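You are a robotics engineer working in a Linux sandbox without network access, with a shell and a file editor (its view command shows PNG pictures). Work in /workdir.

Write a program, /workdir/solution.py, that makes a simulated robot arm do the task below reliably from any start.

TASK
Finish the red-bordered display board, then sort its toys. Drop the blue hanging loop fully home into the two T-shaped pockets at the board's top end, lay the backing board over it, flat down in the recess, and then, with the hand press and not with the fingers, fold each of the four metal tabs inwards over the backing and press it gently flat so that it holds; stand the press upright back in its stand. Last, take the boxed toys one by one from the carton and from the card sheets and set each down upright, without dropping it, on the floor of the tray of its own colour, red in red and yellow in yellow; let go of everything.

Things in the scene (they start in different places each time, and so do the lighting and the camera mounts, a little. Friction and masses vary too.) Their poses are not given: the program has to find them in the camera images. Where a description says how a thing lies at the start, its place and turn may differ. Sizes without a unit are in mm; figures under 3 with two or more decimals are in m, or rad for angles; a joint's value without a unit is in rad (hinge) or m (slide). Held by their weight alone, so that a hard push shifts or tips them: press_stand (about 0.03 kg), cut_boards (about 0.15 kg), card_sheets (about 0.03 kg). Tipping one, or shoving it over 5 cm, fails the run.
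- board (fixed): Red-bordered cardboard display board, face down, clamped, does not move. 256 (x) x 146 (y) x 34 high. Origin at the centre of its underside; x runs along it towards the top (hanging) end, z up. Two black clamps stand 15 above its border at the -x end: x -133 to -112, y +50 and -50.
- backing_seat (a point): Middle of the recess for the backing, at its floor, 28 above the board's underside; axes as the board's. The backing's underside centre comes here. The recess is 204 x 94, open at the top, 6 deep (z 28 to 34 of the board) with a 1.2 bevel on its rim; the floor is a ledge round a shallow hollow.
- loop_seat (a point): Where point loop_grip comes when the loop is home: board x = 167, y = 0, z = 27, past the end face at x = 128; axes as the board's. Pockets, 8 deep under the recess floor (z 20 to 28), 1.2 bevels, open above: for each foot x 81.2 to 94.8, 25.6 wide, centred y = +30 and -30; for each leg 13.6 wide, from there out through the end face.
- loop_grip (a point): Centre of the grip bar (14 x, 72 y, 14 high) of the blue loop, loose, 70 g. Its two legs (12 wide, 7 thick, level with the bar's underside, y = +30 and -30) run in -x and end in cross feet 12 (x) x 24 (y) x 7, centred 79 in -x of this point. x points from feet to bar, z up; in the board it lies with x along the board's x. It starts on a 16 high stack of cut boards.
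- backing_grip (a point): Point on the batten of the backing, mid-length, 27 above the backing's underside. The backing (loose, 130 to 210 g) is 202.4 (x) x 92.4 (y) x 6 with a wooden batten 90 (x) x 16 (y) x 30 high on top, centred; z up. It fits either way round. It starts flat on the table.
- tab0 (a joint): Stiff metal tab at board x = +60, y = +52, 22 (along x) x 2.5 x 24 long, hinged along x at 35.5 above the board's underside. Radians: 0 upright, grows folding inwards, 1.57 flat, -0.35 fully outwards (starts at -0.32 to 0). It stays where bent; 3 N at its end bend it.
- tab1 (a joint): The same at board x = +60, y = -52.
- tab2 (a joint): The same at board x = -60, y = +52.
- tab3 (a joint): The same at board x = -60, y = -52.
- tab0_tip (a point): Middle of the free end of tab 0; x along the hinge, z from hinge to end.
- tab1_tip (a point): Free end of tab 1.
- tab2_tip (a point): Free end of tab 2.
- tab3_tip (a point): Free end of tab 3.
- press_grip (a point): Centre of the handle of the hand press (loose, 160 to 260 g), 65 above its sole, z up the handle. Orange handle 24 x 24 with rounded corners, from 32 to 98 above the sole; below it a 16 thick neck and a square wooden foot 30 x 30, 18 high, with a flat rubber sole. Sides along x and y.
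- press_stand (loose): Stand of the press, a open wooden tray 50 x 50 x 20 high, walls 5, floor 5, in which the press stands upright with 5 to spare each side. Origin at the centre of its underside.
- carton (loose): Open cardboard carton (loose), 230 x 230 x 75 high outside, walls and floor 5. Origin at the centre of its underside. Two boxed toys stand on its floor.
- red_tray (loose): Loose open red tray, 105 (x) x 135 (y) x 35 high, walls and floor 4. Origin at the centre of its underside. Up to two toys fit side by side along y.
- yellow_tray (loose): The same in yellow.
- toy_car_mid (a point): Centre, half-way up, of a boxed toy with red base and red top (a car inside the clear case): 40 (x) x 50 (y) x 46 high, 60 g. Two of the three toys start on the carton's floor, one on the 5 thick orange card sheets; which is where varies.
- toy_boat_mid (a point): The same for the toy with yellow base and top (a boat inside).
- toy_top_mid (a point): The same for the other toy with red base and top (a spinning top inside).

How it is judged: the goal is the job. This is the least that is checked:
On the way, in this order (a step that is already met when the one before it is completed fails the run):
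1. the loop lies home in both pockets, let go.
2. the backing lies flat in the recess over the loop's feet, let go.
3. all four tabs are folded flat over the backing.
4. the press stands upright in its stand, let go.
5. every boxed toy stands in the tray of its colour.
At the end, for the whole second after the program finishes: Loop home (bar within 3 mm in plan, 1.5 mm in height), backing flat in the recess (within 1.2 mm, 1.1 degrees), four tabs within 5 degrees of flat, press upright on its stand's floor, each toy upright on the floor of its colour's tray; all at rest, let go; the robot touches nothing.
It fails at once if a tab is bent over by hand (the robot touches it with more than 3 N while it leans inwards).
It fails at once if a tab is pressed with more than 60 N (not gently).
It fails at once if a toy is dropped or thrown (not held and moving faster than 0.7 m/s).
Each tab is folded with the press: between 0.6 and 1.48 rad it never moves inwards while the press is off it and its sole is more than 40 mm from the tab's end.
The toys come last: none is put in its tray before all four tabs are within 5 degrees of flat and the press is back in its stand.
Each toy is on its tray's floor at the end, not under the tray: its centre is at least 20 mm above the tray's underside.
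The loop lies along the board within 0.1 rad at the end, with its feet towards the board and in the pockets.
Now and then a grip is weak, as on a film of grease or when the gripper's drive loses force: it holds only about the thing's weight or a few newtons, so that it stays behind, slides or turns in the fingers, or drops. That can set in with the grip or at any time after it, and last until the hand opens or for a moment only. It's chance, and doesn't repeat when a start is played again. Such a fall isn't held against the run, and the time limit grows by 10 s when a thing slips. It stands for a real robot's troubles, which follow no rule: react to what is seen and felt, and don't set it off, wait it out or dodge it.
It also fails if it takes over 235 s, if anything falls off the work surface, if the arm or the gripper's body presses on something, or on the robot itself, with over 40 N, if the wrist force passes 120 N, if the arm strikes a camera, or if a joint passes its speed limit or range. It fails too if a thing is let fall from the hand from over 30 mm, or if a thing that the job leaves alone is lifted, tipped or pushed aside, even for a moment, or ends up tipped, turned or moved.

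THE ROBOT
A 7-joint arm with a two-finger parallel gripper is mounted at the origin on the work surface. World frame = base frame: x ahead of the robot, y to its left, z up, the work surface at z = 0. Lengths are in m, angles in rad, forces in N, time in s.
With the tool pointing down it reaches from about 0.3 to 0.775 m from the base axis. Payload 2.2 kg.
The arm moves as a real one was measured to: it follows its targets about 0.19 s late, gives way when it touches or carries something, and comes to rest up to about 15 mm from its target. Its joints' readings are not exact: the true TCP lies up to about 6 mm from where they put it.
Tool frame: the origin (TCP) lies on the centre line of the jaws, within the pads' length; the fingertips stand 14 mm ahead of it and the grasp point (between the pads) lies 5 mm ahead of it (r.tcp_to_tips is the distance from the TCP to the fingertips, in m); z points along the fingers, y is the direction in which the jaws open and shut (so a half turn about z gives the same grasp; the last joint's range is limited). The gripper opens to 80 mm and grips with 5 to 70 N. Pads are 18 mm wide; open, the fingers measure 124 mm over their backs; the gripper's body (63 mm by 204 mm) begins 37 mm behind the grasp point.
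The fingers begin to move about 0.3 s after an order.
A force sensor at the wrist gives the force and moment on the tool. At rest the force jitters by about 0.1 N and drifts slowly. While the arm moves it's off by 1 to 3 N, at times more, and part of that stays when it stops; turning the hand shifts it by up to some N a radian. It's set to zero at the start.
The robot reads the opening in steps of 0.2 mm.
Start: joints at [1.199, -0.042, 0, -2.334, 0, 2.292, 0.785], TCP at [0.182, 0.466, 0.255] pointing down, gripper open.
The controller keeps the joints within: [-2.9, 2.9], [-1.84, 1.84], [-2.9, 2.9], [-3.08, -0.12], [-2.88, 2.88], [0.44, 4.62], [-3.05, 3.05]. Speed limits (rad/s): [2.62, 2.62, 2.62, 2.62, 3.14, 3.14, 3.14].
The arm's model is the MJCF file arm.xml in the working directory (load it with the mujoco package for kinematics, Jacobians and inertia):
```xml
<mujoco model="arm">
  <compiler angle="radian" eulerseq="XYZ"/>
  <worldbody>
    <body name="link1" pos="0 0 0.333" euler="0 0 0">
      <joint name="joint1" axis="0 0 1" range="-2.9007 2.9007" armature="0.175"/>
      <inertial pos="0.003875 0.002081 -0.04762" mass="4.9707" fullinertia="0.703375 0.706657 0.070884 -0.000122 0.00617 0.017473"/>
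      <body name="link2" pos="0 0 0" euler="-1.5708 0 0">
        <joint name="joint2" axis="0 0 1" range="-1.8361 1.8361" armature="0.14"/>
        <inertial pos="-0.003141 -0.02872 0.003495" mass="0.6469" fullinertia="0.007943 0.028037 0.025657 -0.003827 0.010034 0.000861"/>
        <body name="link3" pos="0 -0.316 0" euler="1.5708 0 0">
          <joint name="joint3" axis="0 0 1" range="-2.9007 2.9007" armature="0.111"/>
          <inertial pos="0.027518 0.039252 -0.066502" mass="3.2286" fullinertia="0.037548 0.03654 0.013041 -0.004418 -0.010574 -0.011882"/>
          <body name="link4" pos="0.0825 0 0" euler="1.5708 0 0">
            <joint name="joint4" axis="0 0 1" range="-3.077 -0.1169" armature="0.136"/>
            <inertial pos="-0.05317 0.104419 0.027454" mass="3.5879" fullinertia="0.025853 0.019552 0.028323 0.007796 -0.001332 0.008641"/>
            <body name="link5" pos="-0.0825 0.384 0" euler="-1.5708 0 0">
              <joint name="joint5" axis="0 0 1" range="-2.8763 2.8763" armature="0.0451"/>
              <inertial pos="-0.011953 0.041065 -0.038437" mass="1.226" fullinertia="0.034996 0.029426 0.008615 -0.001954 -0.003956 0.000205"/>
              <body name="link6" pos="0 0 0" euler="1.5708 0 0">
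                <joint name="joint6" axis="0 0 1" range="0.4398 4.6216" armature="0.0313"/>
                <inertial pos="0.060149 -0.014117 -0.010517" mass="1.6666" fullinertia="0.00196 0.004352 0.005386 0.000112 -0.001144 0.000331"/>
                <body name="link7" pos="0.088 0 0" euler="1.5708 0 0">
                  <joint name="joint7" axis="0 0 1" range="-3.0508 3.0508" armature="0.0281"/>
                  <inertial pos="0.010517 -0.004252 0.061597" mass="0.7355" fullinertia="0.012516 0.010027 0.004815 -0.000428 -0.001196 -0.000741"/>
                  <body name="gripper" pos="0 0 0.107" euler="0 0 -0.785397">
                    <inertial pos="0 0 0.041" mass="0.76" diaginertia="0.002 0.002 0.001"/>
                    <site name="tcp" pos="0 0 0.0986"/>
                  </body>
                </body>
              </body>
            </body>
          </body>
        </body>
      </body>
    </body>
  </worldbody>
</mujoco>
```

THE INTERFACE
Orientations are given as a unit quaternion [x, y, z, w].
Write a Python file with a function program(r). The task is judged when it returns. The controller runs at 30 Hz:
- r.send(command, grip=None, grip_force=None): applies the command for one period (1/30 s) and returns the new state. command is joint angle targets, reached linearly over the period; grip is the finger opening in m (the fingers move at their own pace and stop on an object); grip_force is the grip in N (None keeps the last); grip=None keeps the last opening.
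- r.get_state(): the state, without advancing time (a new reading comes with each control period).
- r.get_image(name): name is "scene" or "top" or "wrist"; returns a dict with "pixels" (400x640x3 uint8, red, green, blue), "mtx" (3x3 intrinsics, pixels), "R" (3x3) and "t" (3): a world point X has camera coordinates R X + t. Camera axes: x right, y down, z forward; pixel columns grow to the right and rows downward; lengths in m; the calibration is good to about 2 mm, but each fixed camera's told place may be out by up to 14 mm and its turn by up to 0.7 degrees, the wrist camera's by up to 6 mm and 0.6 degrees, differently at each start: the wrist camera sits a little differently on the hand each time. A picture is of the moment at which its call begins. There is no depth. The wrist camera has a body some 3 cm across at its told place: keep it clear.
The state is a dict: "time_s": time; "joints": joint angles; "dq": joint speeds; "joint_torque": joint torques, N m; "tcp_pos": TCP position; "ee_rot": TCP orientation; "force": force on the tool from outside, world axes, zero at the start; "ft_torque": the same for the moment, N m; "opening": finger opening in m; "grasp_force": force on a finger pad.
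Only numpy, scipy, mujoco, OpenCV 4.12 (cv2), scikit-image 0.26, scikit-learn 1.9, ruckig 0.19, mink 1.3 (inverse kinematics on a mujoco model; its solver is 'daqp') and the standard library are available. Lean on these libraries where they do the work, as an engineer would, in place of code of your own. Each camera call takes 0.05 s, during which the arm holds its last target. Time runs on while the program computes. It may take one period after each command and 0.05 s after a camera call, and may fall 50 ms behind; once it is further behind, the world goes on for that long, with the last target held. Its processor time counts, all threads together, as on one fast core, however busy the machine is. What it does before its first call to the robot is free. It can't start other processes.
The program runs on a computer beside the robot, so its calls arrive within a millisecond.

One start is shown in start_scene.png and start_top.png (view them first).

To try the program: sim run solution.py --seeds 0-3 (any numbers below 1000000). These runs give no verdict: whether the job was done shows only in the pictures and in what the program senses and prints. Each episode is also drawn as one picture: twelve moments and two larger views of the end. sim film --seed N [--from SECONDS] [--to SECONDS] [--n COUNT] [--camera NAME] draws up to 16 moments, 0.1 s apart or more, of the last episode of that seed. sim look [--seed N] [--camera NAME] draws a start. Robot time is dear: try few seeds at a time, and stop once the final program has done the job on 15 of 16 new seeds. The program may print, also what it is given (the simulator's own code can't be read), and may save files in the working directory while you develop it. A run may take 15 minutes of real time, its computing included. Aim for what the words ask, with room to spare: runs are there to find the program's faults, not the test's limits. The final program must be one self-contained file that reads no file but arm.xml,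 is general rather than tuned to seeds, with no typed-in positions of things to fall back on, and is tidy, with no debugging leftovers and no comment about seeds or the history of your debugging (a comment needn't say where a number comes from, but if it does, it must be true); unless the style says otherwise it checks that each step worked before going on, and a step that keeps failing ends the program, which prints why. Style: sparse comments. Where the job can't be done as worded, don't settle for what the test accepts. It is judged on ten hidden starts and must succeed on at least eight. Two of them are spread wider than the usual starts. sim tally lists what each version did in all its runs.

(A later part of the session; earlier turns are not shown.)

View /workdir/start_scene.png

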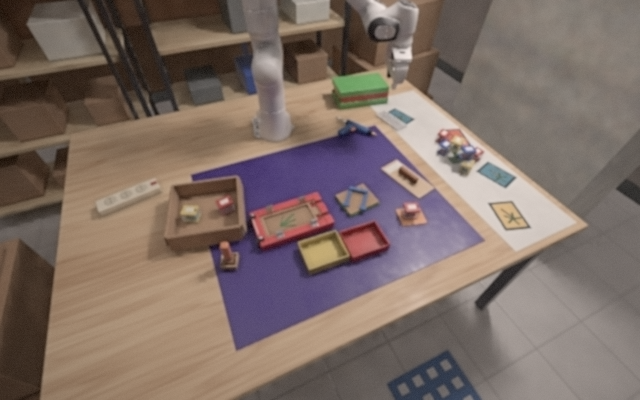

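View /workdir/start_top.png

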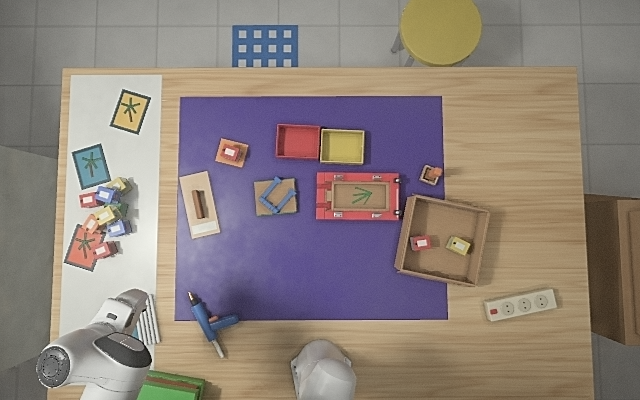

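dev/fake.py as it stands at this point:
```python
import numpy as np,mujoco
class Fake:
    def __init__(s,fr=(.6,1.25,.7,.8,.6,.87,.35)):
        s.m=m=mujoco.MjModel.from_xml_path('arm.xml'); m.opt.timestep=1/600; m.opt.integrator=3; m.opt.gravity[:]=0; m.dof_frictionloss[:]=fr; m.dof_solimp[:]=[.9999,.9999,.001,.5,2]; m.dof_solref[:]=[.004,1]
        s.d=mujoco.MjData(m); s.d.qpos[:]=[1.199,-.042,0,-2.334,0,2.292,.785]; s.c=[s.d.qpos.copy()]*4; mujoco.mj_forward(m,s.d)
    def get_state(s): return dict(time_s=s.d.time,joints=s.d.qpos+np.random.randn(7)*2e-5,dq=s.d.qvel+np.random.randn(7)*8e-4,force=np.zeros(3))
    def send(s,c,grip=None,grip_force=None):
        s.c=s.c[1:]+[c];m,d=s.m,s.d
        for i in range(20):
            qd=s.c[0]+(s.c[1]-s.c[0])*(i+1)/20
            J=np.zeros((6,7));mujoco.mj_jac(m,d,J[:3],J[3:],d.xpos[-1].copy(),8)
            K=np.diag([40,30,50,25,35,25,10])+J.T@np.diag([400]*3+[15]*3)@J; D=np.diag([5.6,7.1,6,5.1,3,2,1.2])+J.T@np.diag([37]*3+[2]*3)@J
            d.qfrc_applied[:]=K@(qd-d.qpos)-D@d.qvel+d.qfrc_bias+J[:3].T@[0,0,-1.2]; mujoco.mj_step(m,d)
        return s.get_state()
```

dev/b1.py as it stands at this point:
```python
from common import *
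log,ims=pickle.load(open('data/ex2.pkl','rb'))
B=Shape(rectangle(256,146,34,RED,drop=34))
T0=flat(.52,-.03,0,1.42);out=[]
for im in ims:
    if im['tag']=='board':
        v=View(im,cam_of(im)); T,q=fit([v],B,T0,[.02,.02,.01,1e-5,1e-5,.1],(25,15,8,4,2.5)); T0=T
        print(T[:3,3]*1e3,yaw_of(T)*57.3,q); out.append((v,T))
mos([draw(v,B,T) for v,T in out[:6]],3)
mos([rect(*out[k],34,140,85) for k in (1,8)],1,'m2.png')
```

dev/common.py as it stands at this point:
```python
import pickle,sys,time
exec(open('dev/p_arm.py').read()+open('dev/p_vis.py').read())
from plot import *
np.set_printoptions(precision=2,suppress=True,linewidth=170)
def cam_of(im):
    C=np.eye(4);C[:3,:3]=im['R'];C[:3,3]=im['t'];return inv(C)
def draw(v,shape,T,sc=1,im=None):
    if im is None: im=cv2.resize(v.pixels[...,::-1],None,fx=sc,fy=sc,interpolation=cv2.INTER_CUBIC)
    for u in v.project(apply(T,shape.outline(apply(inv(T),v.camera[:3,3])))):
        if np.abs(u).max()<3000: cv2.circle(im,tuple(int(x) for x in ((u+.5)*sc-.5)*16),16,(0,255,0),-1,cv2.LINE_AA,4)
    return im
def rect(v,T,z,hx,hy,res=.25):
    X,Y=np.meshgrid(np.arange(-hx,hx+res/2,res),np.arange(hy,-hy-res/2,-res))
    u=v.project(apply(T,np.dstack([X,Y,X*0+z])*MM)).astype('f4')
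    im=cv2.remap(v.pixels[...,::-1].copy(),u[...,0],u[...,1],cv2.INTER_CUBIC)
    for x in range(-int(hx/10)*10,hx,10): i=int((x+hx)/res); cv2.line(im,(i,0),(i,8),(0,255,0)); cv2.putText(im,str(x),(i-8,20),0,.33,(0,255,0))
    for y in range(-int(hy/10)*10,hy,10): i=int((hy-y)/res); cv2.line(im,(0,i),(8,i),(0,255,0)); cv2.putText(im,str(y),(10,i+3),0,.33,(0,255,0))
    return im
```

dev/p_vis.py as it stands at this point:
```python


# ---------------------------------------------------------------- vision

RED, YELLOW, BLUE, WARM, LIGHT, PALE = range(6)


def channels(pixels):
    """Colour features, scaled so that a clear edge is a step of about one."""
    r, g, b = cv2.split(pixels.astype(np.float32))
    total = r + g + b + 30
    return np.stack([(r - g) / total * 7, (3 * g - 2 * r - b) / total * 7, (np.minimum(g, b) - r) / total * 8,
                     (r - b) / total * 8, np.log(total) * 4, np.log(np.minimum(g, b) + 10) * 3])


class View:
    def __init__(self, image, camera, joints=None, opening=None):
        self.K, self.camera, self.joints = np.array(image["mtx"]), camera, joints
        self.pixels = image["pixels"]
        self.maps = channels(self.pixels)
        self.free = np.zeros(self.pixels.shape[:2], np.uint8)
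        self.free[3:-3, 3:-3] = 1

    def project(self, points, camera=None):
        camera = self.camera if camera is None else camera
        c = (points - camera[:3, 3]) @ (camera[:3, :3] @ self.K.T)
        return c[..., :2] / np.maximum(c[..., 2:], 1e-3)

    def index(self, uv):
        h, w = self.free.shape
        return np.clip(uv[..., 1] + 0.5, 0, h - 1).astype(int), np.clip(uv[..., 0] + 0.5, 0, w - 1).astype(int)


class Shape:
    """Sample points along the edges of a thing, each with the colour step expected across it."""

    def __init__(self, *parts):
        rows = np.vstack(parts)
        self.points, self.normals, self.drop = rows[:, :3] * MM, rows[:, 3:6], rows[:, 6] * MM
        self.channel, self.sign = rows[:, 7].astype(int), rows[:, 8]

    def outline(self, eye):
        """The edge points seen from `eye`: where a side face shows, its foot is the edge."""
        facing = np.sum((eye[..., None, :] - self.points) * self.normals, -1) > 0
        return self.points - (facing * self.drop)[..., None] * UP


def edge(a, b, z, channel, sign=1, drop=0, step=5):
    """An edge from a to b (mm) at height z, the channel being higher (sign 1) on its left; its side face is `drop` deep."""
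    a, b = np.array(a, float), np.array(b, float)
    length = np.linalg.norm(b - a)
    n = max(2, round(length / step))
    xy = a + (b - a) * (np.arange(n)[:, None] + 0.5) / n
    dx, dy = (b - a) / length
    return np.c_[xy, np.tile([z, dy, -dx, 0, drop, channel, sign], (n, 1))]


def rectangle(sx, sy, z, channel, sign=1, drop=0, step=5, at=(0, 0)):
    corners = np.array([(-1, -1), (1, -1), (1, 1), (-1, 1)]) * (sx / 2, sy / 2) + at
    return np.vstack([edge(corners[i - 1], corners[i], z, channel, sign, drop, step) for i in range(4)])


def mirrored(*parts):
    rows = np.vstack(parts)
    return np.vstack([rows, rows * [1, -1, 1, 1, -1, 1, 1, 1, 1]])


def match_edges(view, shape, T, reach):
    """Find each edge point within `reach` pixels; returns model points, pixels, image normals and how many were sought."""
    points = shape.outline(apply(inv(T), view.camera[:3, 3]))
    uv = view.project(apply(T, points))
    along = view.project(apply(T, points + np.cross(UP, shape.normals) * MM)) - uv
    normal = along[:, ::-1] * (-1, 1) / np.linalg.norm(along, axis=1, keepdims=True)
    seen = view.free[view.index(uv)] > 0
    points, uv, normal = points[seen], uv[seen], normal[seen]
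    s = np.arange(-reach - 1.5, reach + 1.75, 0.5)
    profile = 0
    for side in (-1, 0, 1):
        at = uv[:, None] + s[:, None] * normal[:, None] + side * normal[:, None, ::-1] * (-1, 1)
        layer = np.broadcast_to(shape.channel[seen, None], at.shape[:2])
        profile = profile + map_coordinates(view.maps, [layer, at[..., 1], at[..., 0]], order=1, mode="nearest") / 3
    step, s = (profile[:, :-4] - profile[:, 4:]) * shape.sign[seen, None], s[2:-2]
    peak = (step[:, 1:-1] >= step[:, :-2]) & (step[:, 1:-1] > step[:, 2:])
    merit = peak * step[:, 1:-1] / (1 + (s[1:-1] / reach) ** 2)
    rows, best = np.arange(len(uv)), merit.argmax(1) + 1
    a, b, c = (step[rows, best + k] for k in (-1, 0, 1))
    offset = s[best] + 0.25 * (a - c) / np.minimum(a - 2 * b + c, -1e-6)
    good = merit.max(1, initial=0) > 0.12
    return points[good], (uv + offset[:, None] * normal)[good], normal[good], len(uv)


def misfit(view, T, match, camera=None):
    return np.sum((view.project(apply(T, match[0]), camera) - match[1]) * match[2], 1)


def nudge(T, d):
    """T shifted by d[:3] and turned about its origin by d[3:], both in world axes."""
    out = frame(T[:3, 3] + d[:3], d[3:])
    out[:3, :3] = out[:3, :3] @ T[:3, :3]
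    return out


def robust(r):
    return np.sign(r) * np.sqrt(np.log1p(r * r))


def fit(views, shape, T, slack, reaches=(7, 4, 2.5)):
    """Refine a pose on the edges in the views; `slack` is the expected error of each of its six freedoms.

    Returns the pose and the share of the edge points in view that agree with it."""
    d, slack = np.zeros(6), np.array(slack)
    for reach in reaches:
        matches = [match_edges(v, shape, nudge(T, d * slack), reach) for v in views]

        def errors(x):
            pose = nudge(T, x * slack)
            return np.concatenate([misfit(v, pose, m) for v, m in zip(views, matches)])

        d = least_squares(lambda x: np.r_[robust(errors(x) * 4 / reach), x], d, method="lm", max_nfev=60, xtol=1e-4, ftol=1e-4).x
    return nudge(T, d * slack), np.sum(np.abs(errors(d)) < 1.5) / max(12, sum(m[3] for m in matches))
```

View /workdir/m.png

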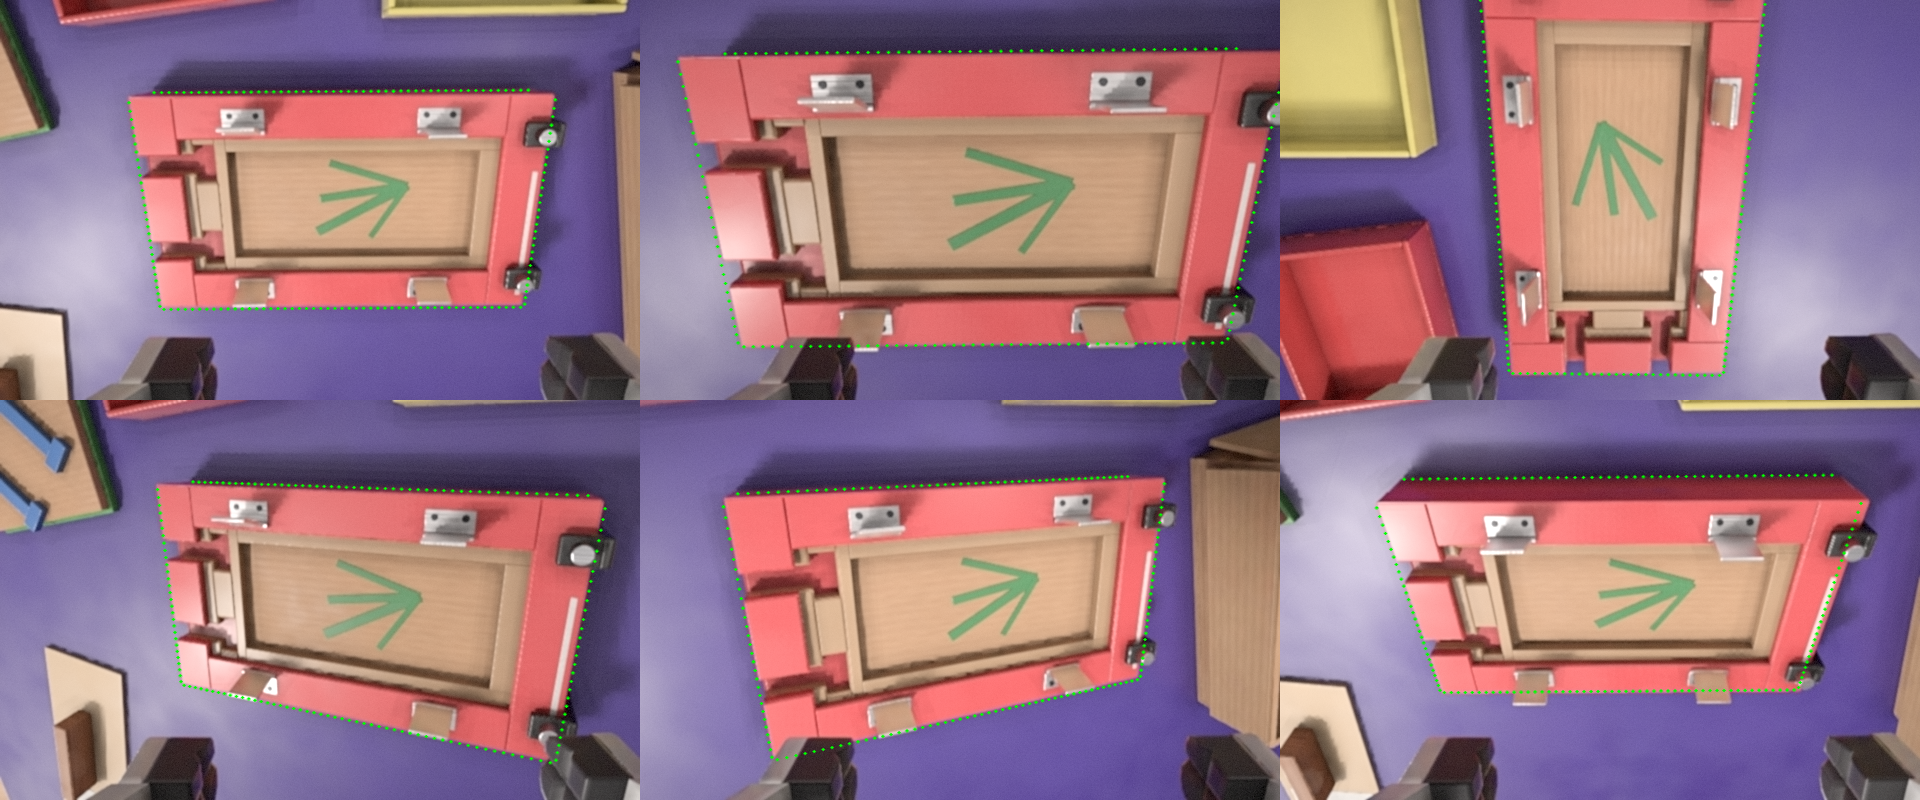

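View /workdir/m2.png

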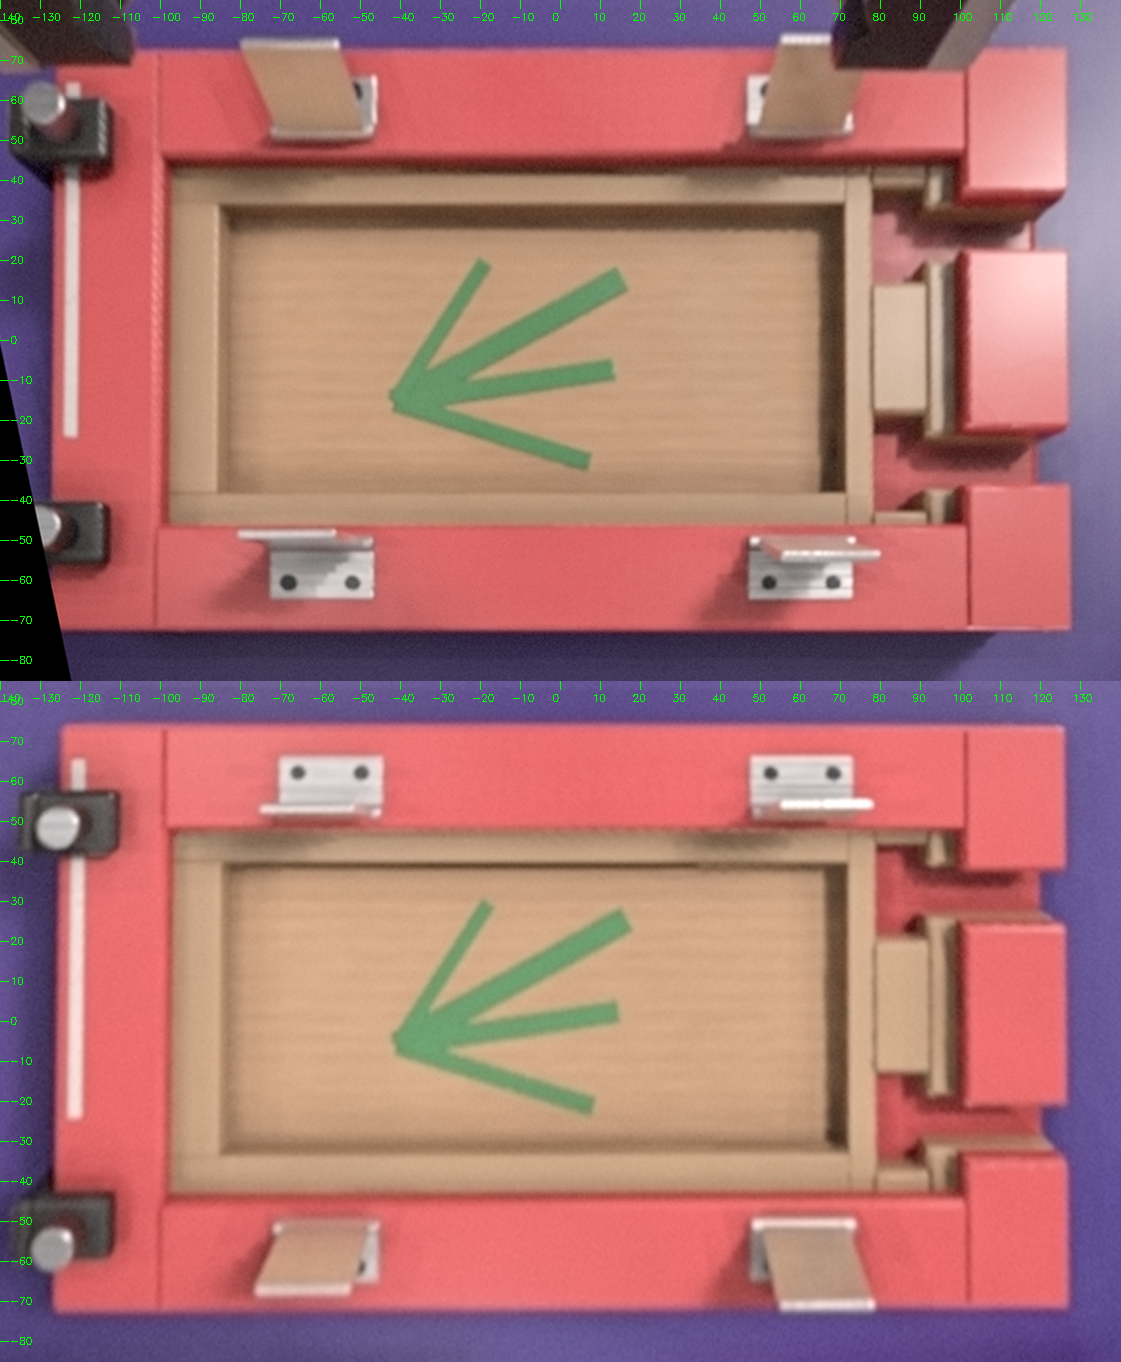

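```bash
cd /workdir; cat > dev/b2.py <<'E'
from common import *
log,ims=pickle.load(open('data/ex2.pkl','rb'))
b=[i for i in ims if i['tag']=='board']
p=b[0]['pixels'].astype(float)
for sl in (p[302:316,330:336].mean(1),p[131:143,330:336].mean(1),p[84:100,330:336].mean(1)):
    print(sl.T.round()); y=cv2.cvtColor(sl[None].astype('f4'),cv2.COLOR_RGB2YCrCb)[0].T;print(np.diff(y).round()); print(np.diff(channels(sl[None])[0,0]))
for n in ('top',):
  p=ims[0]['pixels'].astype(float); sl=p[214:232,325:327].mean(1);print(sl.T.round())
E
python dev/b2.py
```

```text
[[244. 238. 228. 212. 184. 147. 124. 117. 110. 108. 110. 109. 111. 110.]
 [116. 116. 117. 115. 106.  90.  84.  89.  89.  90.  93.  92.  94.  94.]
 [120. 124. 131. 140. 142. 136. 138. 149. 152. 154. 158. 158. 160. 160.]]
[[ -1.  -2.  -5. -13. -22. -10.   2.  -1.   0.   3.  -1.   2.  -1.]
 [ -3.  -6.  -8. -11. -11.  -9.  -6.  -4.  -2.  -1.  -0.  -0.  -0.]
 [  3.   5.   8.   9.   9.   7.   5.   2.   1.   1.   0.   0.   0.]]
[-0.07 -0.14 -0.18 -0.19 -0.17 -0.25 -0.24 -0.12 -0.06 -0.03 -0.   -0.    0.  ]
[[240. 241. 241. 241. 238. 230. 220. 218. 212. 204. 198. 196.]
 [112. 112. 112. 113. 114. 114. 117. 132. 143. 149. 152. 156.]
 [112. 113. 113. 113. 112. 108. 108. 117. 122. 125. 126. 128.]]
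[[ 0.  0.  1. -1. -3. -1.  9.  5.  2.  0.  2.]
 [ 0. -0. -0. -2. -4. -6. -8. -8. -7. -5. -2.]
 [ 0. -0. -0. -0. -0.  0. -0.  0.  0.  0.  0.]]
[-0.   -0.01 -0.02 -0.04 -0.07 -0.16 -0.3  -0.27 -0.2  -0.13 -0.08]
[[ 52.  48.  48.  48.  53.  62.  83. 101. 111. 121. 146. 186. 216. 231. 237. 240.]
 [ 40.  35.  34.  30.  30.  31.  41.  48.  47.  45.  58.  86. 106. 114. 114. 114.]
 [ 72.  67.  64.  59.  57.  56.  64.  69.  67.  63.  73.  97. 114. 118. 117. 116.]]
[[-4. -1. -3.  1.  3. 13. 10.  2.  2. 16. 31. 23.  9.  2.  1.]
 [ 0.  1.  2.  3.  4.  5.  6.  6.  6.  6.  6.  5.  4.  3.  2.]
 [-1. -1. -1. -2. -3. -3. -3. -3. -3. -3. -4. -4. -3. -2. -1.]]
[ 0.06  0.08  0.17  0.23  0.27  0.1   0.17  0.27  0.28 -0.05 -0.25 -0.11  0.03  0.06  0.03]
[[187. 203. 208. 210. 212. 212. 208. 201. 126.  92.  89.  78.  82.  85.  92.  88.  88.  90.]
 [101. 101.  98.  95.  96.  99. 106. 116.  63.  49.  63.  60.  68.  72.  79.  76.  76.  78.]
 [ 90.  96.  96.  94.  98. 103. 115. 134.  92.  90. 110. 112. 122. 128. 136. 133. 133. 135.]]
```

```bash
cd /workdir; python - <<'E'
s=open('dev/p_vis.py').read()
i=s.index('def channels');j=s.index('class View')
s=s[:i]+'''def channels(pixels):
    """Colour features, scaled so that a clear edge is a step of about one."""
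    r, g, b = cv2.split(pixels.astype(np.float32))
    total = r + g + b
    gain = 10 / (cv2.blur(total, (5, 5)) + 200)
    return np.stack([(r - g) * gain, (3 * g - 2 * r - b) * gain, (np.minimum(g, b) - r) * gain, (r - b) * gain,
                     np.log(total + 60) * 4, np.log(np.minimum(g, b) + 20) * 3])


'''+s[j:]
s=s.replace('''        self.free = np.zeros''','''        self.sharp = cv2.cvtColor(self.pixels.astype(np.float32), cv2.COLOR_RGB2YCrCb) / 50
        self.free = np.zeros''')
s=s.replace("self.channel, self.sign = rows[:, 7].astype(int), rows[:, 8]","self.channel, self.sign, self.exact = rows[:, 7].astype(int), rows[:, 8], rows[:, 9] > 0")
s=s.replace("drop=0, step=5):","drop=0, step=5, exact=True):").replace("channel, sign], (n, 1))","channel, sign, exact], (n, 1))").replace("at=(0, 0)):\n    corners","exact=True, at=(0, 0)):\n    corners").replace("drop, step) for","drop, step, exact) for").replace("1, 1, 1, 1]])","1, 1, 1, 1, 1]])")
i=s.index('def match_edges');j=s.index('def misfit')
s=s[:i]+'''def match_edges(view, shape, T, reach):
    """Find each edge point within `reach` pixels: by its colour step if far, by the sharper brightness step if near.

    Returns the model points found, their pixels, their image normals and how many points were in view."""
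    fine = reach < 3.5
    points = shape.points if fine else shape.outline(apply(inv(T), view.camera[:3, 3]))
    uv = view.project(apply(T, points))
    along = view.project(apply(T, points + np.cross(UP, shape.normals) * MM)) - uv
    along /= np.linalg.norm(along, axis=1, keepdims=True) + 1e-9
    seen = (view.free[view.index(uv)] > 0) & (shape.exact | (not fine))
    points, uv, along = points[seen], uv[seen], along[seen]
    if not seen.any():
        return points, uv, along, 0
    normal = along[:, ::-1] * (-1, 1)
    span = 3 if fine else 6
    s = np.arange(-2 * reach - span / 2 - 1, 2 * reach + span / 2 + 1.5) / 2
    at = uv[:, None] + s[:, None] * normal[:, None] + np.array([-1, 0, 1])[:, None, None, None] * along[:, None]
    if fine:
        grid = at.reshape(-1, len(s), 2).astype(np.float32)
        profile = cv2.remap(view.sharp, grid, None, cv2.INTER_LINEAR).reshape(3, -1, len(s), 3).mean(0)
        step = np.linalg.norm(profile[:, :-span] - profile[:, span:], axis=2)
    else:
        layer = np.broadcast_to(shape.channel[seen, None], at.shape[:3])
        profile = map_coordinates(view.maps, [layer, at[..., 1], at[..., 0]], order=1, mode="nearest").mean(0)
        step = (profile[:, :-span] - profile[:, span:]) * shape.sign[seen, None]
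    s = (s[:-span] + s[span:]) / 2
    peak = (step[:, 1:-1] >= step[:, :-2]) & (step[:, 1:-1] > step[:, 2:])
    merit = peak * step[:, 1:-1] / (1 + (s[1:-1] / reach) ** 2)
    rows, best = np.arange(len(uv)), merit.argmax(1) + 1
    a, b, c = (step[rows, best + k] for k in (-1, 0, 1))
    offset = s[best] + 0.25 * (a - c) / np.minimum(a - 2 * b + c, -1e-6)
    good = merit.max(1) > 0.12
    return points[good], (uv + offset[:, None] * normal)[good], normal[good], len(uv)


'''+s[j:]
i=s.index('def fit(')
s=s[:i]+'''def agreement(view, shape, T):
    """Share of the edge points in view that show their colour step where the pose puts them."""
    match = match_edges(view, shape, T, 4)
    return np.sum(np.abs(misfit(view, T, match)) < 3) / max(12, match[3])


def fit(views, shape, T, slack, reaches=(8, 4, 3, 2)):
    """Refine a pose on the edges in the views; `slack` is the expected error of each of its six freedoms."""
    d, slack = np.zeros(6), np.array(slack)
    for reach in reaches:
        matches = [match_edges(v, shape, nudge(T, d * slack), reach) for v in views]

        def errors(x):
            pose = nudge(T, x * slack)
            return np.concatenate([robust(misfit(v, pose, m) * 3 / reach) for v, m in zip(views, matches)] + [x])

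        d = least_squares(errors, d, method="lm", max_nfev=60, xtol=1e-3, ftol=1e-4).x
    return nudge(T, d * slack)
'''
open('dev/p_vis.py','w').write(s)
E
cat > dev/b1.py <<'E'
from common import *
from fake import Fake
log,ims=pickle.load(open('data/ex2.pkl','rb'))
BOARD = Shape(
    mirrored(edge((128, 73), (-128, 73), 34, RED, drop=34), edge((128, 38), (128, 73), 34, RED, drop=34),
             edge((128, 0), (128, 22), 34, RED, drop=34), edge((-128, 38), (-128, 0), 34, RED, drop=34),
             edge((-44, 47), (44, 47), 34, RED, drop=6, exact=False), edge((-102, 0), (-102, 44), 34, RED, drop=6, exact=False),
             *[edge(a + np.array([x, 0]), b + np.array([x, 0]), 34.5, RED, -1, step=4)
               for x in (-60, 60) for a, b in (((13, 56), (13, 65)), ((13, 65), (-13, 65)), ((-13, 65), (-13, 56)))]))
a=Arm(Fake()); M=inv(a.fk(ims[1]['s']['joints']))@cam_of(ims[1])
T0=flat(.515,-.033,0.005,1.43);V=[];Ms=[]
for im in ims:
    if im['tag']=='board':
        v=View(im,cam_of(im),im['s']['joints']); v.free[330:]=0; t=time.time();T=fit([v],BOARD,T0,[.02,.02,.01,.02,.02,.1],(20,10,4,3,2,2))
        m=match_edges(v,BOARD,T,2);r=misfit(v,T,m)
        print(T[:3,3]*1e3,Rotation.from_matrix(T[:3,:3]).as_euler('zyx',True),round(agreement(v,BOARD,T),2),len(r),m[3],np.median(abs(r)).round(2),round(time.time()-t,3)); V.append(v);Ms.append(m);v.T=T
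def bundle(idx,sig):
    sig=np.array(sig)
    def st(x):
        x=x*sig; return x[:7],M@frame(x[7:10],x[10:13]),nudge(flat(.515,-.033,0,1.43),x[13:19]),x[19:22]
    def res(x,idx=idx):
        o,Mm,T,k=st(x);R=[]
        for i in idx:
            v=V[i];K=v.K.copy();v.K=K+[[k[0],0,k[1]],[0,k[0],k[2]],[0,0,0]];R.append(misfit(v,T,Ms[i],a.fk(v.joints+o)@Mm));v.K=K
        return R
    x=least_squares(lambda x:np.r_[np.concatenate(res(x))*.3,x],np.zeros(22)).x
    x=least_squares(lambda x:np.r_[robust(np.concatenate(res(x))*2)*.5,x],x).x
    print('off',x[:7]*sig[:7]*1e3,'mount',x[7:13]*sig[7:13]*1e3,'board',x[13:19]*sig[13:19]*1e3,'K',x[19:]*sig[19:]); print('  ',np.array([np.median(abs(r)) for r in res(x,range(len(V)))]))
    o,Mm,T,k=st(x)
    print('  tcp in board',(inv(T)@a.fk(V[1].joints+o))[:3,3]*1e3,(inv(T)@a.fk(V[-1].joints+o))[:3,3]*1e3)
    return st(x)
e=1e-9
for idx in (range(len(V)),[0,2,7],[0,2,3,4,7]):
  for sig in ([.004]*7+[.004]*3+[.007]*3+[.02,.02,e,e,e,.1]+[e]*3,[.004]*7+[.004]*3+[.007]*3+[.02,.02,e,e,e,.1]+[4,e,e],[.004]*7+[.004]*3+[.007]*3+[.02,.02,e,e,e,.1]+[4]*3): S=bundle(idx,sig)
mos([rect(V[k],V[k].T,34,140,85) for k in (1,8)],1,'m2.png')
E
python dev/b1.py
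```

```text
[513.77 -33.83   6.43] [81.83  0.44  0.11] 0.92 168 180 0.21 0.029
[513.95 -33.22   5.68] [81.86 -0.92 -0.38] 0.95 112 120 0.12 0.023
[516.52 -29.9    8.13] [81.76 -0.1  -0.35] 0.97 115 120 0.16 0.022
[511.96 -37.74   5.43] [81.77 -0.   -0.96] 0.95 153 163 0.15 0.027
[514.48 -29.66   6.39] [81.94  0.28  0.58] 0.94 151 161 0.18 0.025
[514.49 -34.92   5.39] [81.72  0.12 -0.18] 0.91 161 180 0.22 0.025
[512.91 -31.     6.82] [81.77 -1.11 -0.92] 0.95 152 164 0.32 0.027
[517.28 -35.45   8.76] [81.8   0.6  -0.33] 0.96 112 118 0.12 0.022
[520.25 -32.53   7.5 ] [81.86 -2.25 -0.95] 0.94 173 180 0.21 0.025
[518.99 -30.96   5.81] [81.92 -1.12 -1.12] 0.99 100 102 0.1 0.024
[520.26 -32.5    7.51] [81.87 -2.27 -0.97] 0.93 173 180 0.21 0.025
[521.98 -35.66   9.03] [81.62 -2.14 -1.32] 0.98 175 180 0.19 0.025
[520.25 -32.51   7.54] [81.86 -2.28 -0.95] 0.94 172 180 0.25 0.026
[516.89 -35.36   7.15] [81.86  0.47 -0.35] 0.88 84 85 0.1 0.019
off [-0.04  0.36  2.19 -3.67  7.75 -9.64  0.52] mount [-3.35 -2.77  4.06  4.76  9.66  5.7 ] board [-4.33  3.08 -0.   -0.   -0.   -8.83] K [0. 0. 0.]
   [0.52 0.61 0.55 0.34 0.44 0.39 0.69 0.63 0.75 0.74 0.75 0.49 0.77 0.15]
  tcp in board [ -6.4   -6.65 156.53] [ -2.34 -13.71 137.84]
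off [ -0.     2.47  -1.23  -0.98   7.91 -11.15   0.45] mount [-2.21 -2.14 -0.62  6.08  4.72  3.52] board [ -4.08   1.48   0.     0.     0.   -10.91] K [8.24 0.   0.  ]
   [0.34 0.28 0.77 0.26 0.25 0.36 0.54 0.53 0.55 0.23 0.57 0.2  0.57 0.92]
  tcp in board [ -6.62  -6.89 156.32] [ -2.59 -13.95 137.59]
off [ -0.08   3.7    4.09   0.33   7.55 -11.77   1.66] mount [-3.94 -2.3  -0.33  3.61  4.33  7.69] board [ -3.68   4.58  -0.     0.     0.   -10.57] K [ 7.84 -3.4   0.96]
   [0.29 0.38 0.4  0.22 0.27 0.31 0.39 0.52 0.45 0.24 0.45 0.15 0.47 0.71]
  tcp in board [ -6.9   -7.   156.12] [ -2.79 -14.03 137.37]
off [-0.04  2.22  1.17 -0.46  4.01 -1.85  0.1 ] mount [-2.05 -4.84  5.65 -1.45  4.48  2.24] board [ 0.35  2.04 -0.    0.   -0.   -5.02] K [0. 0. 0.]
   [0.17 1.97 0.18 2.06 0.58 0.56 0.67 0.26 1.25 3.14 1.2  1.97 1.22 1.17]
  tcp in board [ -6.63  -4.68 157.45] [ -2.56 -11.76 138.71]
off [-0.03  2.02  1.14 -0.33  4.   -1.96  0.1 ] mount [-2.07 -5.17  4.74 -2.42  4.54  2.23] board [ 0.45  2.04  0.   -0.    0.   -5.01] K [1.74 0.   0.  ]
   [0.17 1.62 0.18 1.93 0.56 0.53 0.67 0.25 1.28 3.57 1.23 1.97 1.26 0.98]
  tcp in board [ -6.65  -4.65 157.59] [ -2.58 -11.74 138.85]
off [-0.03  1.85  1.04 -0.09  3.94 -1.1   0.1 ] mount [-2.11 -6.02  5.13 -0.69  4.62  2.25] board [ 0.99  1.94  0.    0.   -0.   -5.07] K [ 1.59 -0.01 -2.05]
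   [0.19 1.32 0.19 1.9  0.61 0.56 0.67 0.22 1.39 4.52 1.38 2.27 1.38 1.05]
  tcp in board [ -6.66  -4.42 157.84] [ -2.59 -11.51 139.11]
off [-0.03  2.53  1.42 -0.83  7.45 -7.81  0.74] mount [-1.61 -4.48  4.75 -0.47  3.14  3.77] board [-2.46  2.47 -0.    0.   -0.   -8.96] K [0. 0. 0.]
   [0.55 0.41 0.22 0.2  0.25 0.57 0.46 0.31 1.14 1.73 1.06 1.05 1.12 0.9 ]
  tcp in board [ -6.41  -6.06 156.63] [ -2.34 -13.12 137.89]
off [-0.03  1.72  1.29 -1.58  7.53 -7.99  0.75] mount [-1.57 -4.45  3.19 -0.47  2.97  3.7 ] board [-2.75  2.45 -0.    0.   -0.   -9.08] K [2.87 0.   0.  ]
   [0.46 0.41 0.22 0.24 0.27 0.49 0.42 0.3  1.08 2.07 1.1  0.89 1.1  0.57]
  tcp in board [ -6.43  -6.11 156.75] [ -2.37 -13.17 138.03]
off [-0.03  1.66  1.12 -1.4   7.53 -8.01  1.13] mount [-2.   -4.49  3.28 -0.99  2.11  4.75] board [ -2.62   2.44  -0.     0.    -0.   -10.55] K [ 2.85 -1.17  0.26]
   [0.47 0.46 0.19 0.23 0.27 0.47 0.44 0.29 1.14 2.11 1.09 0.72 1.11 0.46]
  tcp in board [ -6.51  -6.09 156.85] [ -2.44 -13.15 138.13]
```

```bash
cd /workdir; python - <<'E'
s=open('dev/b1.py').read()
i=s.index('def bundle')
s=s[:i].replace('print(T[','(T[')+'''
def proj(v,P,cam,k):
    c=(P-cam[:3,3])@cam[:3,:3]; n=c[:,:2]/c[:,2:]; r2=(n*n).sum(1,keepdims=True)
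    return n*(1+k[3]*r2)*(v.K[0,0]+k[0])+v.K[:2,2]+k[1:3]
def grav(q):
    a.data.qpos[:]=q;a.data.qvel[:]=0;mujoco.mj_forward(a.model,a.data);return a.data.qfrc_bias.copy()
for v in V: v.g=grav(v.joints)
def bundle(idx,sig):
    sig=np.array(sig)
    def st(x):
        x=x*sig; return x[:7],M@frame(x[7:10],x[10:13]),nudge(flat(.515,-.033,0,1.43),x[13:19]),x[19:]
    def res(x,idx=idx):
        o,Mm,T,k=st(x);R=[]
        for i in idx:
            v=V[i];m=Ms[i];R.append(((proj(v,apply(T,m[0]),a.fk(v.joints+o+k[5]*v.g)@Mm,k)-m[1])*m[2]).sum(1)+k[4])
        return R
    x=least_squares(lambda x:np.r_[np.concatenate(res(x))*.3,x],np.zeros(len(sig))).x
    x=least_squares(lambda x:np.r_[robust(np.concatenate(res(x))*2)*.5,x],x).x
    print('off',x[:7]*sig[:7]*1e3,'mount',x[7:13]*sig[7:13]*1e3,'board',x[13:19]*sig[13:19]*1e3,'K',x[19:]*sig[19:]*[1,1,1,100,1,1e3]); print('  ',np.array([np.median(abs(r)) for r in res(x,range(len(V)))]))
    o,Mm,T,k=st(x)
    print('  tcp in board',(inv(T)@a.fk(V[1].joints+o+k[5]*V[1].g))[:3,3]*1e3,(inv(T)@a.fk(V[-1].joints+o+k[5]*V[-1].g))[:3,3]*1e3)
    return st(x)
e=1e-9
base=[.004]*7+[.004]*3+[.007]*3+[.02,.02,e,e,e,.1]
for k in ([e,e,e,.05,e,e],[4,e,e,.05,e,e],[4,4,4,.05,e,e],[4,4,4,.05,.5,e],[4,4,4,.05,.5,3e-4]): bundle(range(len(V)),base+k)
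for idx in ([0,2,7],[0,1,2,7],[0,1,2,3,4,7],[1,3,6,7,8],[1,2,7,9]): print(idx);bundle(idx,base+[4,3,3,.05,e,e])
'''
open('dev/b3.py','w').write(s)
E
python dev/b3.py
```

```text
off [ -0.03   0.95   0.08  -3.12   8.11 -11.28  -0.71] mount [-2.93 -2.57  5.67  5.05  7.48  0.91] board [-4.97  1.99 -0.    0.   -0.   -5.31] K [-0.   -0.    0.   -3.88  0.   -0.  ]
   [0.4  0.59 0.59 0.29 0.32 0.29 0.44 0.4  0.37 0.79 0.43 0.39 0.44 0.58]
  tcp in board [ -6.38  -6.99 156.29] [ -2.37 -14.08 137.59]
off [ -0.02   2.52   0.01  -1.1    7.88 -11.92  -0.6 ] mount [-2.97 -2.56  3.84  4.9   7.53  1.27] board [-4.47  1.87 -0.    0.   -0.   -5.62] K [ 2.88 -0.   -0.   -3.47  0.    0.  ]
   [0.39 0.45 0.61 0.29 0.28 0.38 0.46 0.34 0.43 0.66 0.48 0.34 0.49 0.42]
  tcp in board [ -6.35  -7.02 156.18] [ -2.34 -14.09 137.45]
off [ -0.03   2.95   0.79  -0.6    7.79 -12.13   0.36] mount [-3.18 -2.51  3.68  2.06  5.45  3.7 ] board [-4.35  2.29 -0.   -0.    0.   -8.22] K [ 3.05 -1.47  1.4  -3.48  0.    0.  ]
   [0.41 0.44 0.47 0.31 0.28 0.31 0.45 0.41 0.4  0.69 0.45 0.34 0.47 0.37]
  tcp in board [ -6.33  -7.07 156.13] [ -2.29 -14.13 137.39]
off [ -0.03   2.11   0.47  -1.56   8.27 -12.19  -0.37] mount [-3.22 -2.91  4.47  3.43  6.23  1.62] board [-4.72  2.22 -0.    0.   -0.   -6.16] K [-3.91 -1.12  0.24 -1.71  1.39 -0.  ]
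   [0.17 0.3  0.34 0.21 0.24 0.24 0.25 0.26 0.28 0.44 0.28 0.26 0.28 0.22]
  tcp in board [ -6.4   -7.11 156.2 ] [ -2.38 -14.18 137.48]
off [ -0.03  -0.1    0.62  -2.27   8.3  -11.9   -0.28] mount [-3.23 -2.81  4.32  3.2   6.25  1.93] board [-5.36  2.33 -0.   -0.    0.   -6.42] K [-4.04 -1.17  0.39 -1.71  1.4  -0.05]
   [0.2  0.28 0.31 0.25 0.23 0.21 0.24 0.25 0.25 0.47 0.27 0.27 0.28 0.2 ]
  tcp in board [ -6.38  -7.19 156.01] [ -2.36 -14.26 137.28]
[0, 2, 7]
off [-0.03  1.87  1.13 -0.26  4.21 -0.91  0.19] mount [-1.95 -5.91  5.48 -2.08  3.85  2.26] board [ 0.95  1.98  0.    0.    0.   -5.34] K [ 1.64 -0.13 -1.26 -1.36  0.   -0.  ]
   [0.19 1.26 0.19 1.91 0.71 0.58 0.75 0.19 1.42 4.47 1.35 2.27 1.44 1.02]
  tcp in board [ -6.64  -4.43 157.79] [ -2.56 -11.51 139.05]
[0, 1, 2, 7]
off [-0.04  0.09  2.01 -1.99  3.49 -1.29 -0.35] mount [-2.52 -6.25  1.92 -7.24  4.16  0.7 ] board [ 0.28  2.21  0.   -0.   -0.   -1.49] K [ 7.81 -0.84  0.68 -1.88  0.   -0.  ]
   [0.21 0.27 0.22 1.8  0.43 0.46 0.9  0.24 1.49 5.93 1.47 2.6  1.46 1.73]
  tcp in board [ -6.39  -4.48 158.03] [ -2.33 -11.6  139.32]
[0, 1, 2, 3, 4, 7]
off [ -0.05  -0.88   2.74  -2.28   7.48 -10.54   0.49] mount [-1.61 -3.55  4.36 -3.04  4.27  3.34] board [-3.39  3.12  0.   -0.    0.   -6.69] K [ 3.42  0.56  3.07 -2.96  0.   -0.  ]
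   [0.36 0.36 0.3  0.27 0.28 0.63 0.64 0.38 0.77 1.22 0.72 0.57 0.72 0.77]
  tcp in board [ -6.27  -6.37 157.62] [ -2.2  -13.48 138.92]
[1, 3, 6, 7, 8]
off [ -0.05   2.56   3.02  -1.59   7.38 -11.55   0.74] mount [ 0.51 -1.86  1.35 -0.81 -0.31  2.13] board [-4.64  3.31 -0.   -0.    0.   -6.36] K [ 6.42  2.08  3.75 -2.79  0.    0.  ]
   [0.44 0.37 0.63 0.17 0.42 0.37 0.26 0.3  0.31 1.12 0.36 0.61 0.33 2.05]
  tcp in board [ -6.15  -7.13 156.01] [ -2.09 -14.18 137.29]
[1, 2, 7, 9]
off [ -0.05  -0.89   1.84  -5.55   7.19 -10.36   0.14] mount [-3.26 -1.87 -0.59 -2.68  8.08  3.89] board [-5.36  3.06 -0.   -0.    0.   -6.43] K [ 9.19 -0.25  5.18 -0.94  0.    0.  ]
   [0.72 0.21 0.3  0.28 0.6  0.46 0.52 0.24 0.84 0.23 0.8  1.16 0.89 0.92]
  tcp in board [ -6.53  -6.85 156.41] [ -2.49 -13.93 137.75]
```

```bash
cd /workdir; python - <<'E'
s=open('dev/b3.py').read()
i=s.index('e=1e-9')
s=s[:i].replace("R.append(((proj(v,apply(T,m[0]),","R.append(((proj(v,apply(T,m[0]+np.einsum('nij,j->ni',v.G,k[6:])),").replace("*[1,1,1,100,1,1e3]","*([1,1,1,100,1,1e3]+[1e3]*7)")+'''
for v,m in zip(V,Ms):
    P=m[0]*1e3;G=np.zeros((len(P),3,7));pl=P[:,2]>34.2
    k=(~pl)&(abs(P[:,1])>72.9);G[k,1,0]=np.sign(P[k,1])
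    k=(~pl)&(P[:,0]>127.9);G[k,0,1]=1
    k=(~pl)&(P[:,0]<-127.9);G[k,0,2]=-1
    k=pl&(abs(P[:,1])>64.9);G[k,1,3]=np.sign(P[k,1])
    k=pl&(abs(P[:,1])<64.9);G[k,0,4]=np.sign(abs(P[k,0])-60)*np.sign(P[k,0])
    G[pl,2,5]=1;G[:,2,6]=1
    v.G=G
e=1e-9
base=[.004]*7+[.004]*3+[.007]*3+[.02,.02,e,e,e,.1]
for k in ([e,e,e,e,e,e],[e,e,e,.05,e,e],[4,e,e,.05,e,e],[4,4,4,.05,e,e],[4,4,4,.05,.5,e],[4,4,4,.05,.5,3e-4]): S=bundle(range(len(V)),base+k+[.001]*6+[e])
'''
open('dev/b4.py','w').write(s)
E
python dev/b4.py
```

```text
off [ -0.03   1.18  -0.36  -2.44   8.3  -11.61  -1.16] mount [-3.07 -3.36  1.06  2.96  7.77 -0.49] board [-4.68  2.21 -0.    0.    0.   -4.  ] K [ 0.    0.    0.    0.    0.   -0.    1.11  0.33  1.23  1.19  0.14  0.78 -0.  ]
   [0.14 0.16 0.23 0.17 0.18 0.24 0.12 0.11 0.18 0.29 0.21 0.14 0.19 0.21]
  tcp in board [ -6.87  -6.95 156.4 ] [ -2.88 -14.05 137.69]
off [ -0.04   1.39  -0.34  -2.22   8.28 -11.72  -1.15] mount [-3.06 -3.34  1.18  3.    7.76 -0.47] board [-4.65  2.22  0.    0.    0.   -3.99] K [-0.    0.    0.   -0.22 -0.   -0.    1.09  0.33  1.24  1.17  0.14  0.76  0.  ]
   [0.14 0.15 0.24 0.16 0.19 0.23 0.12 0.11 0.19 0.28 0.22 0.14 0.19 0.22]
  tcp in board [ -6.87  -6.97 156.37] [ -2.88 -14.06 137.66]
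off [ -0.03   2.01  -0.38  -1.35   8.19 -12.11  -1.2 ] mount [-3.1  -3.31  0.4   2.99  7.86 -0.59] board [-4.46  2.17 -0.   -0.    0.   -3.76] K [ 1.88  0.   -0.    0.14  0.   -0.    0.97  0.07  0.97  1.07  0.12  0.67 -0.  ]
   [0.14 0.22 0.22 0.19 0.2  0.21 0.14 0.11 0.19 0.24 0.2  0.15 0.2  0.16]
  tcp in board [ -6.86  -6.99 156.34] [ -2.87 -14.08 137.61]
off [ -0.03   2.13  -0.09  -1.27   8.23 -12.13  -0.79] mount [-3.15 -3.29  0.38  3.03  7.1   0.48] board [-4.44  2.34 -0.   -0.   -0.   -5.02] K [ 1.89 -0.49 -0.01  0.13 -0.    0.    0.97  0.07  0.97  1.06  0.13  0.67  0.  ]
   [0.14 0.24 0.21 0.17 0.2  0.21 0.16 0.13 0.18 0.26 0.2  0.16 0.2  0.15]
  tcp in board [ -6.86  -7.02 156.31] [ -2.85 -14.1  137.58]
off [ -0.04   1.97  -0.07  -1.42   8.24 -12.12  -0.78] mount [-3.15 -3.29  1.01  3.03  7.05  0.52] board [-4.49  2.35  0.   -0.   -0.   -5.06] K [ 0.69 -0.54 -0.03  0.06  0.34 -0.    0.79 -0.08  0.82  0.88 -0.06  0.69  0.  ]
   [0.13 0.24 0.21 0.15 0.21 0.21 0.14 0.12 0.19 0.23 0.2  0.17 0.19 0.16]
  tcp in board [ -6.86  -7.02 156.33] [ -2.85 -14.1  137.6 ]
off [ -0.04  -0.09   0.05  -2.26   8.27 -11.79  -0.83] mount [-3.16 -3.24  1.    3.08  7.16  0.41] board [-5.06  2.45 -0.    0.   -0.   -4.81] K [ 0.49 -0.52 -0.03  0.07  0.39 -0.04  0.75 -0.12  0.78  0.85 -0.09  0.69 -0.  ]
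   [0.13 0.22 0.18 0.17 0.19 0.19 0.13 0.11 0.19 0.27 0.19 0.18 0.2  0.16]
  tcp in board [ -6.85  -7.07 156.21] [ -2.85 -14.15 137.49]
```

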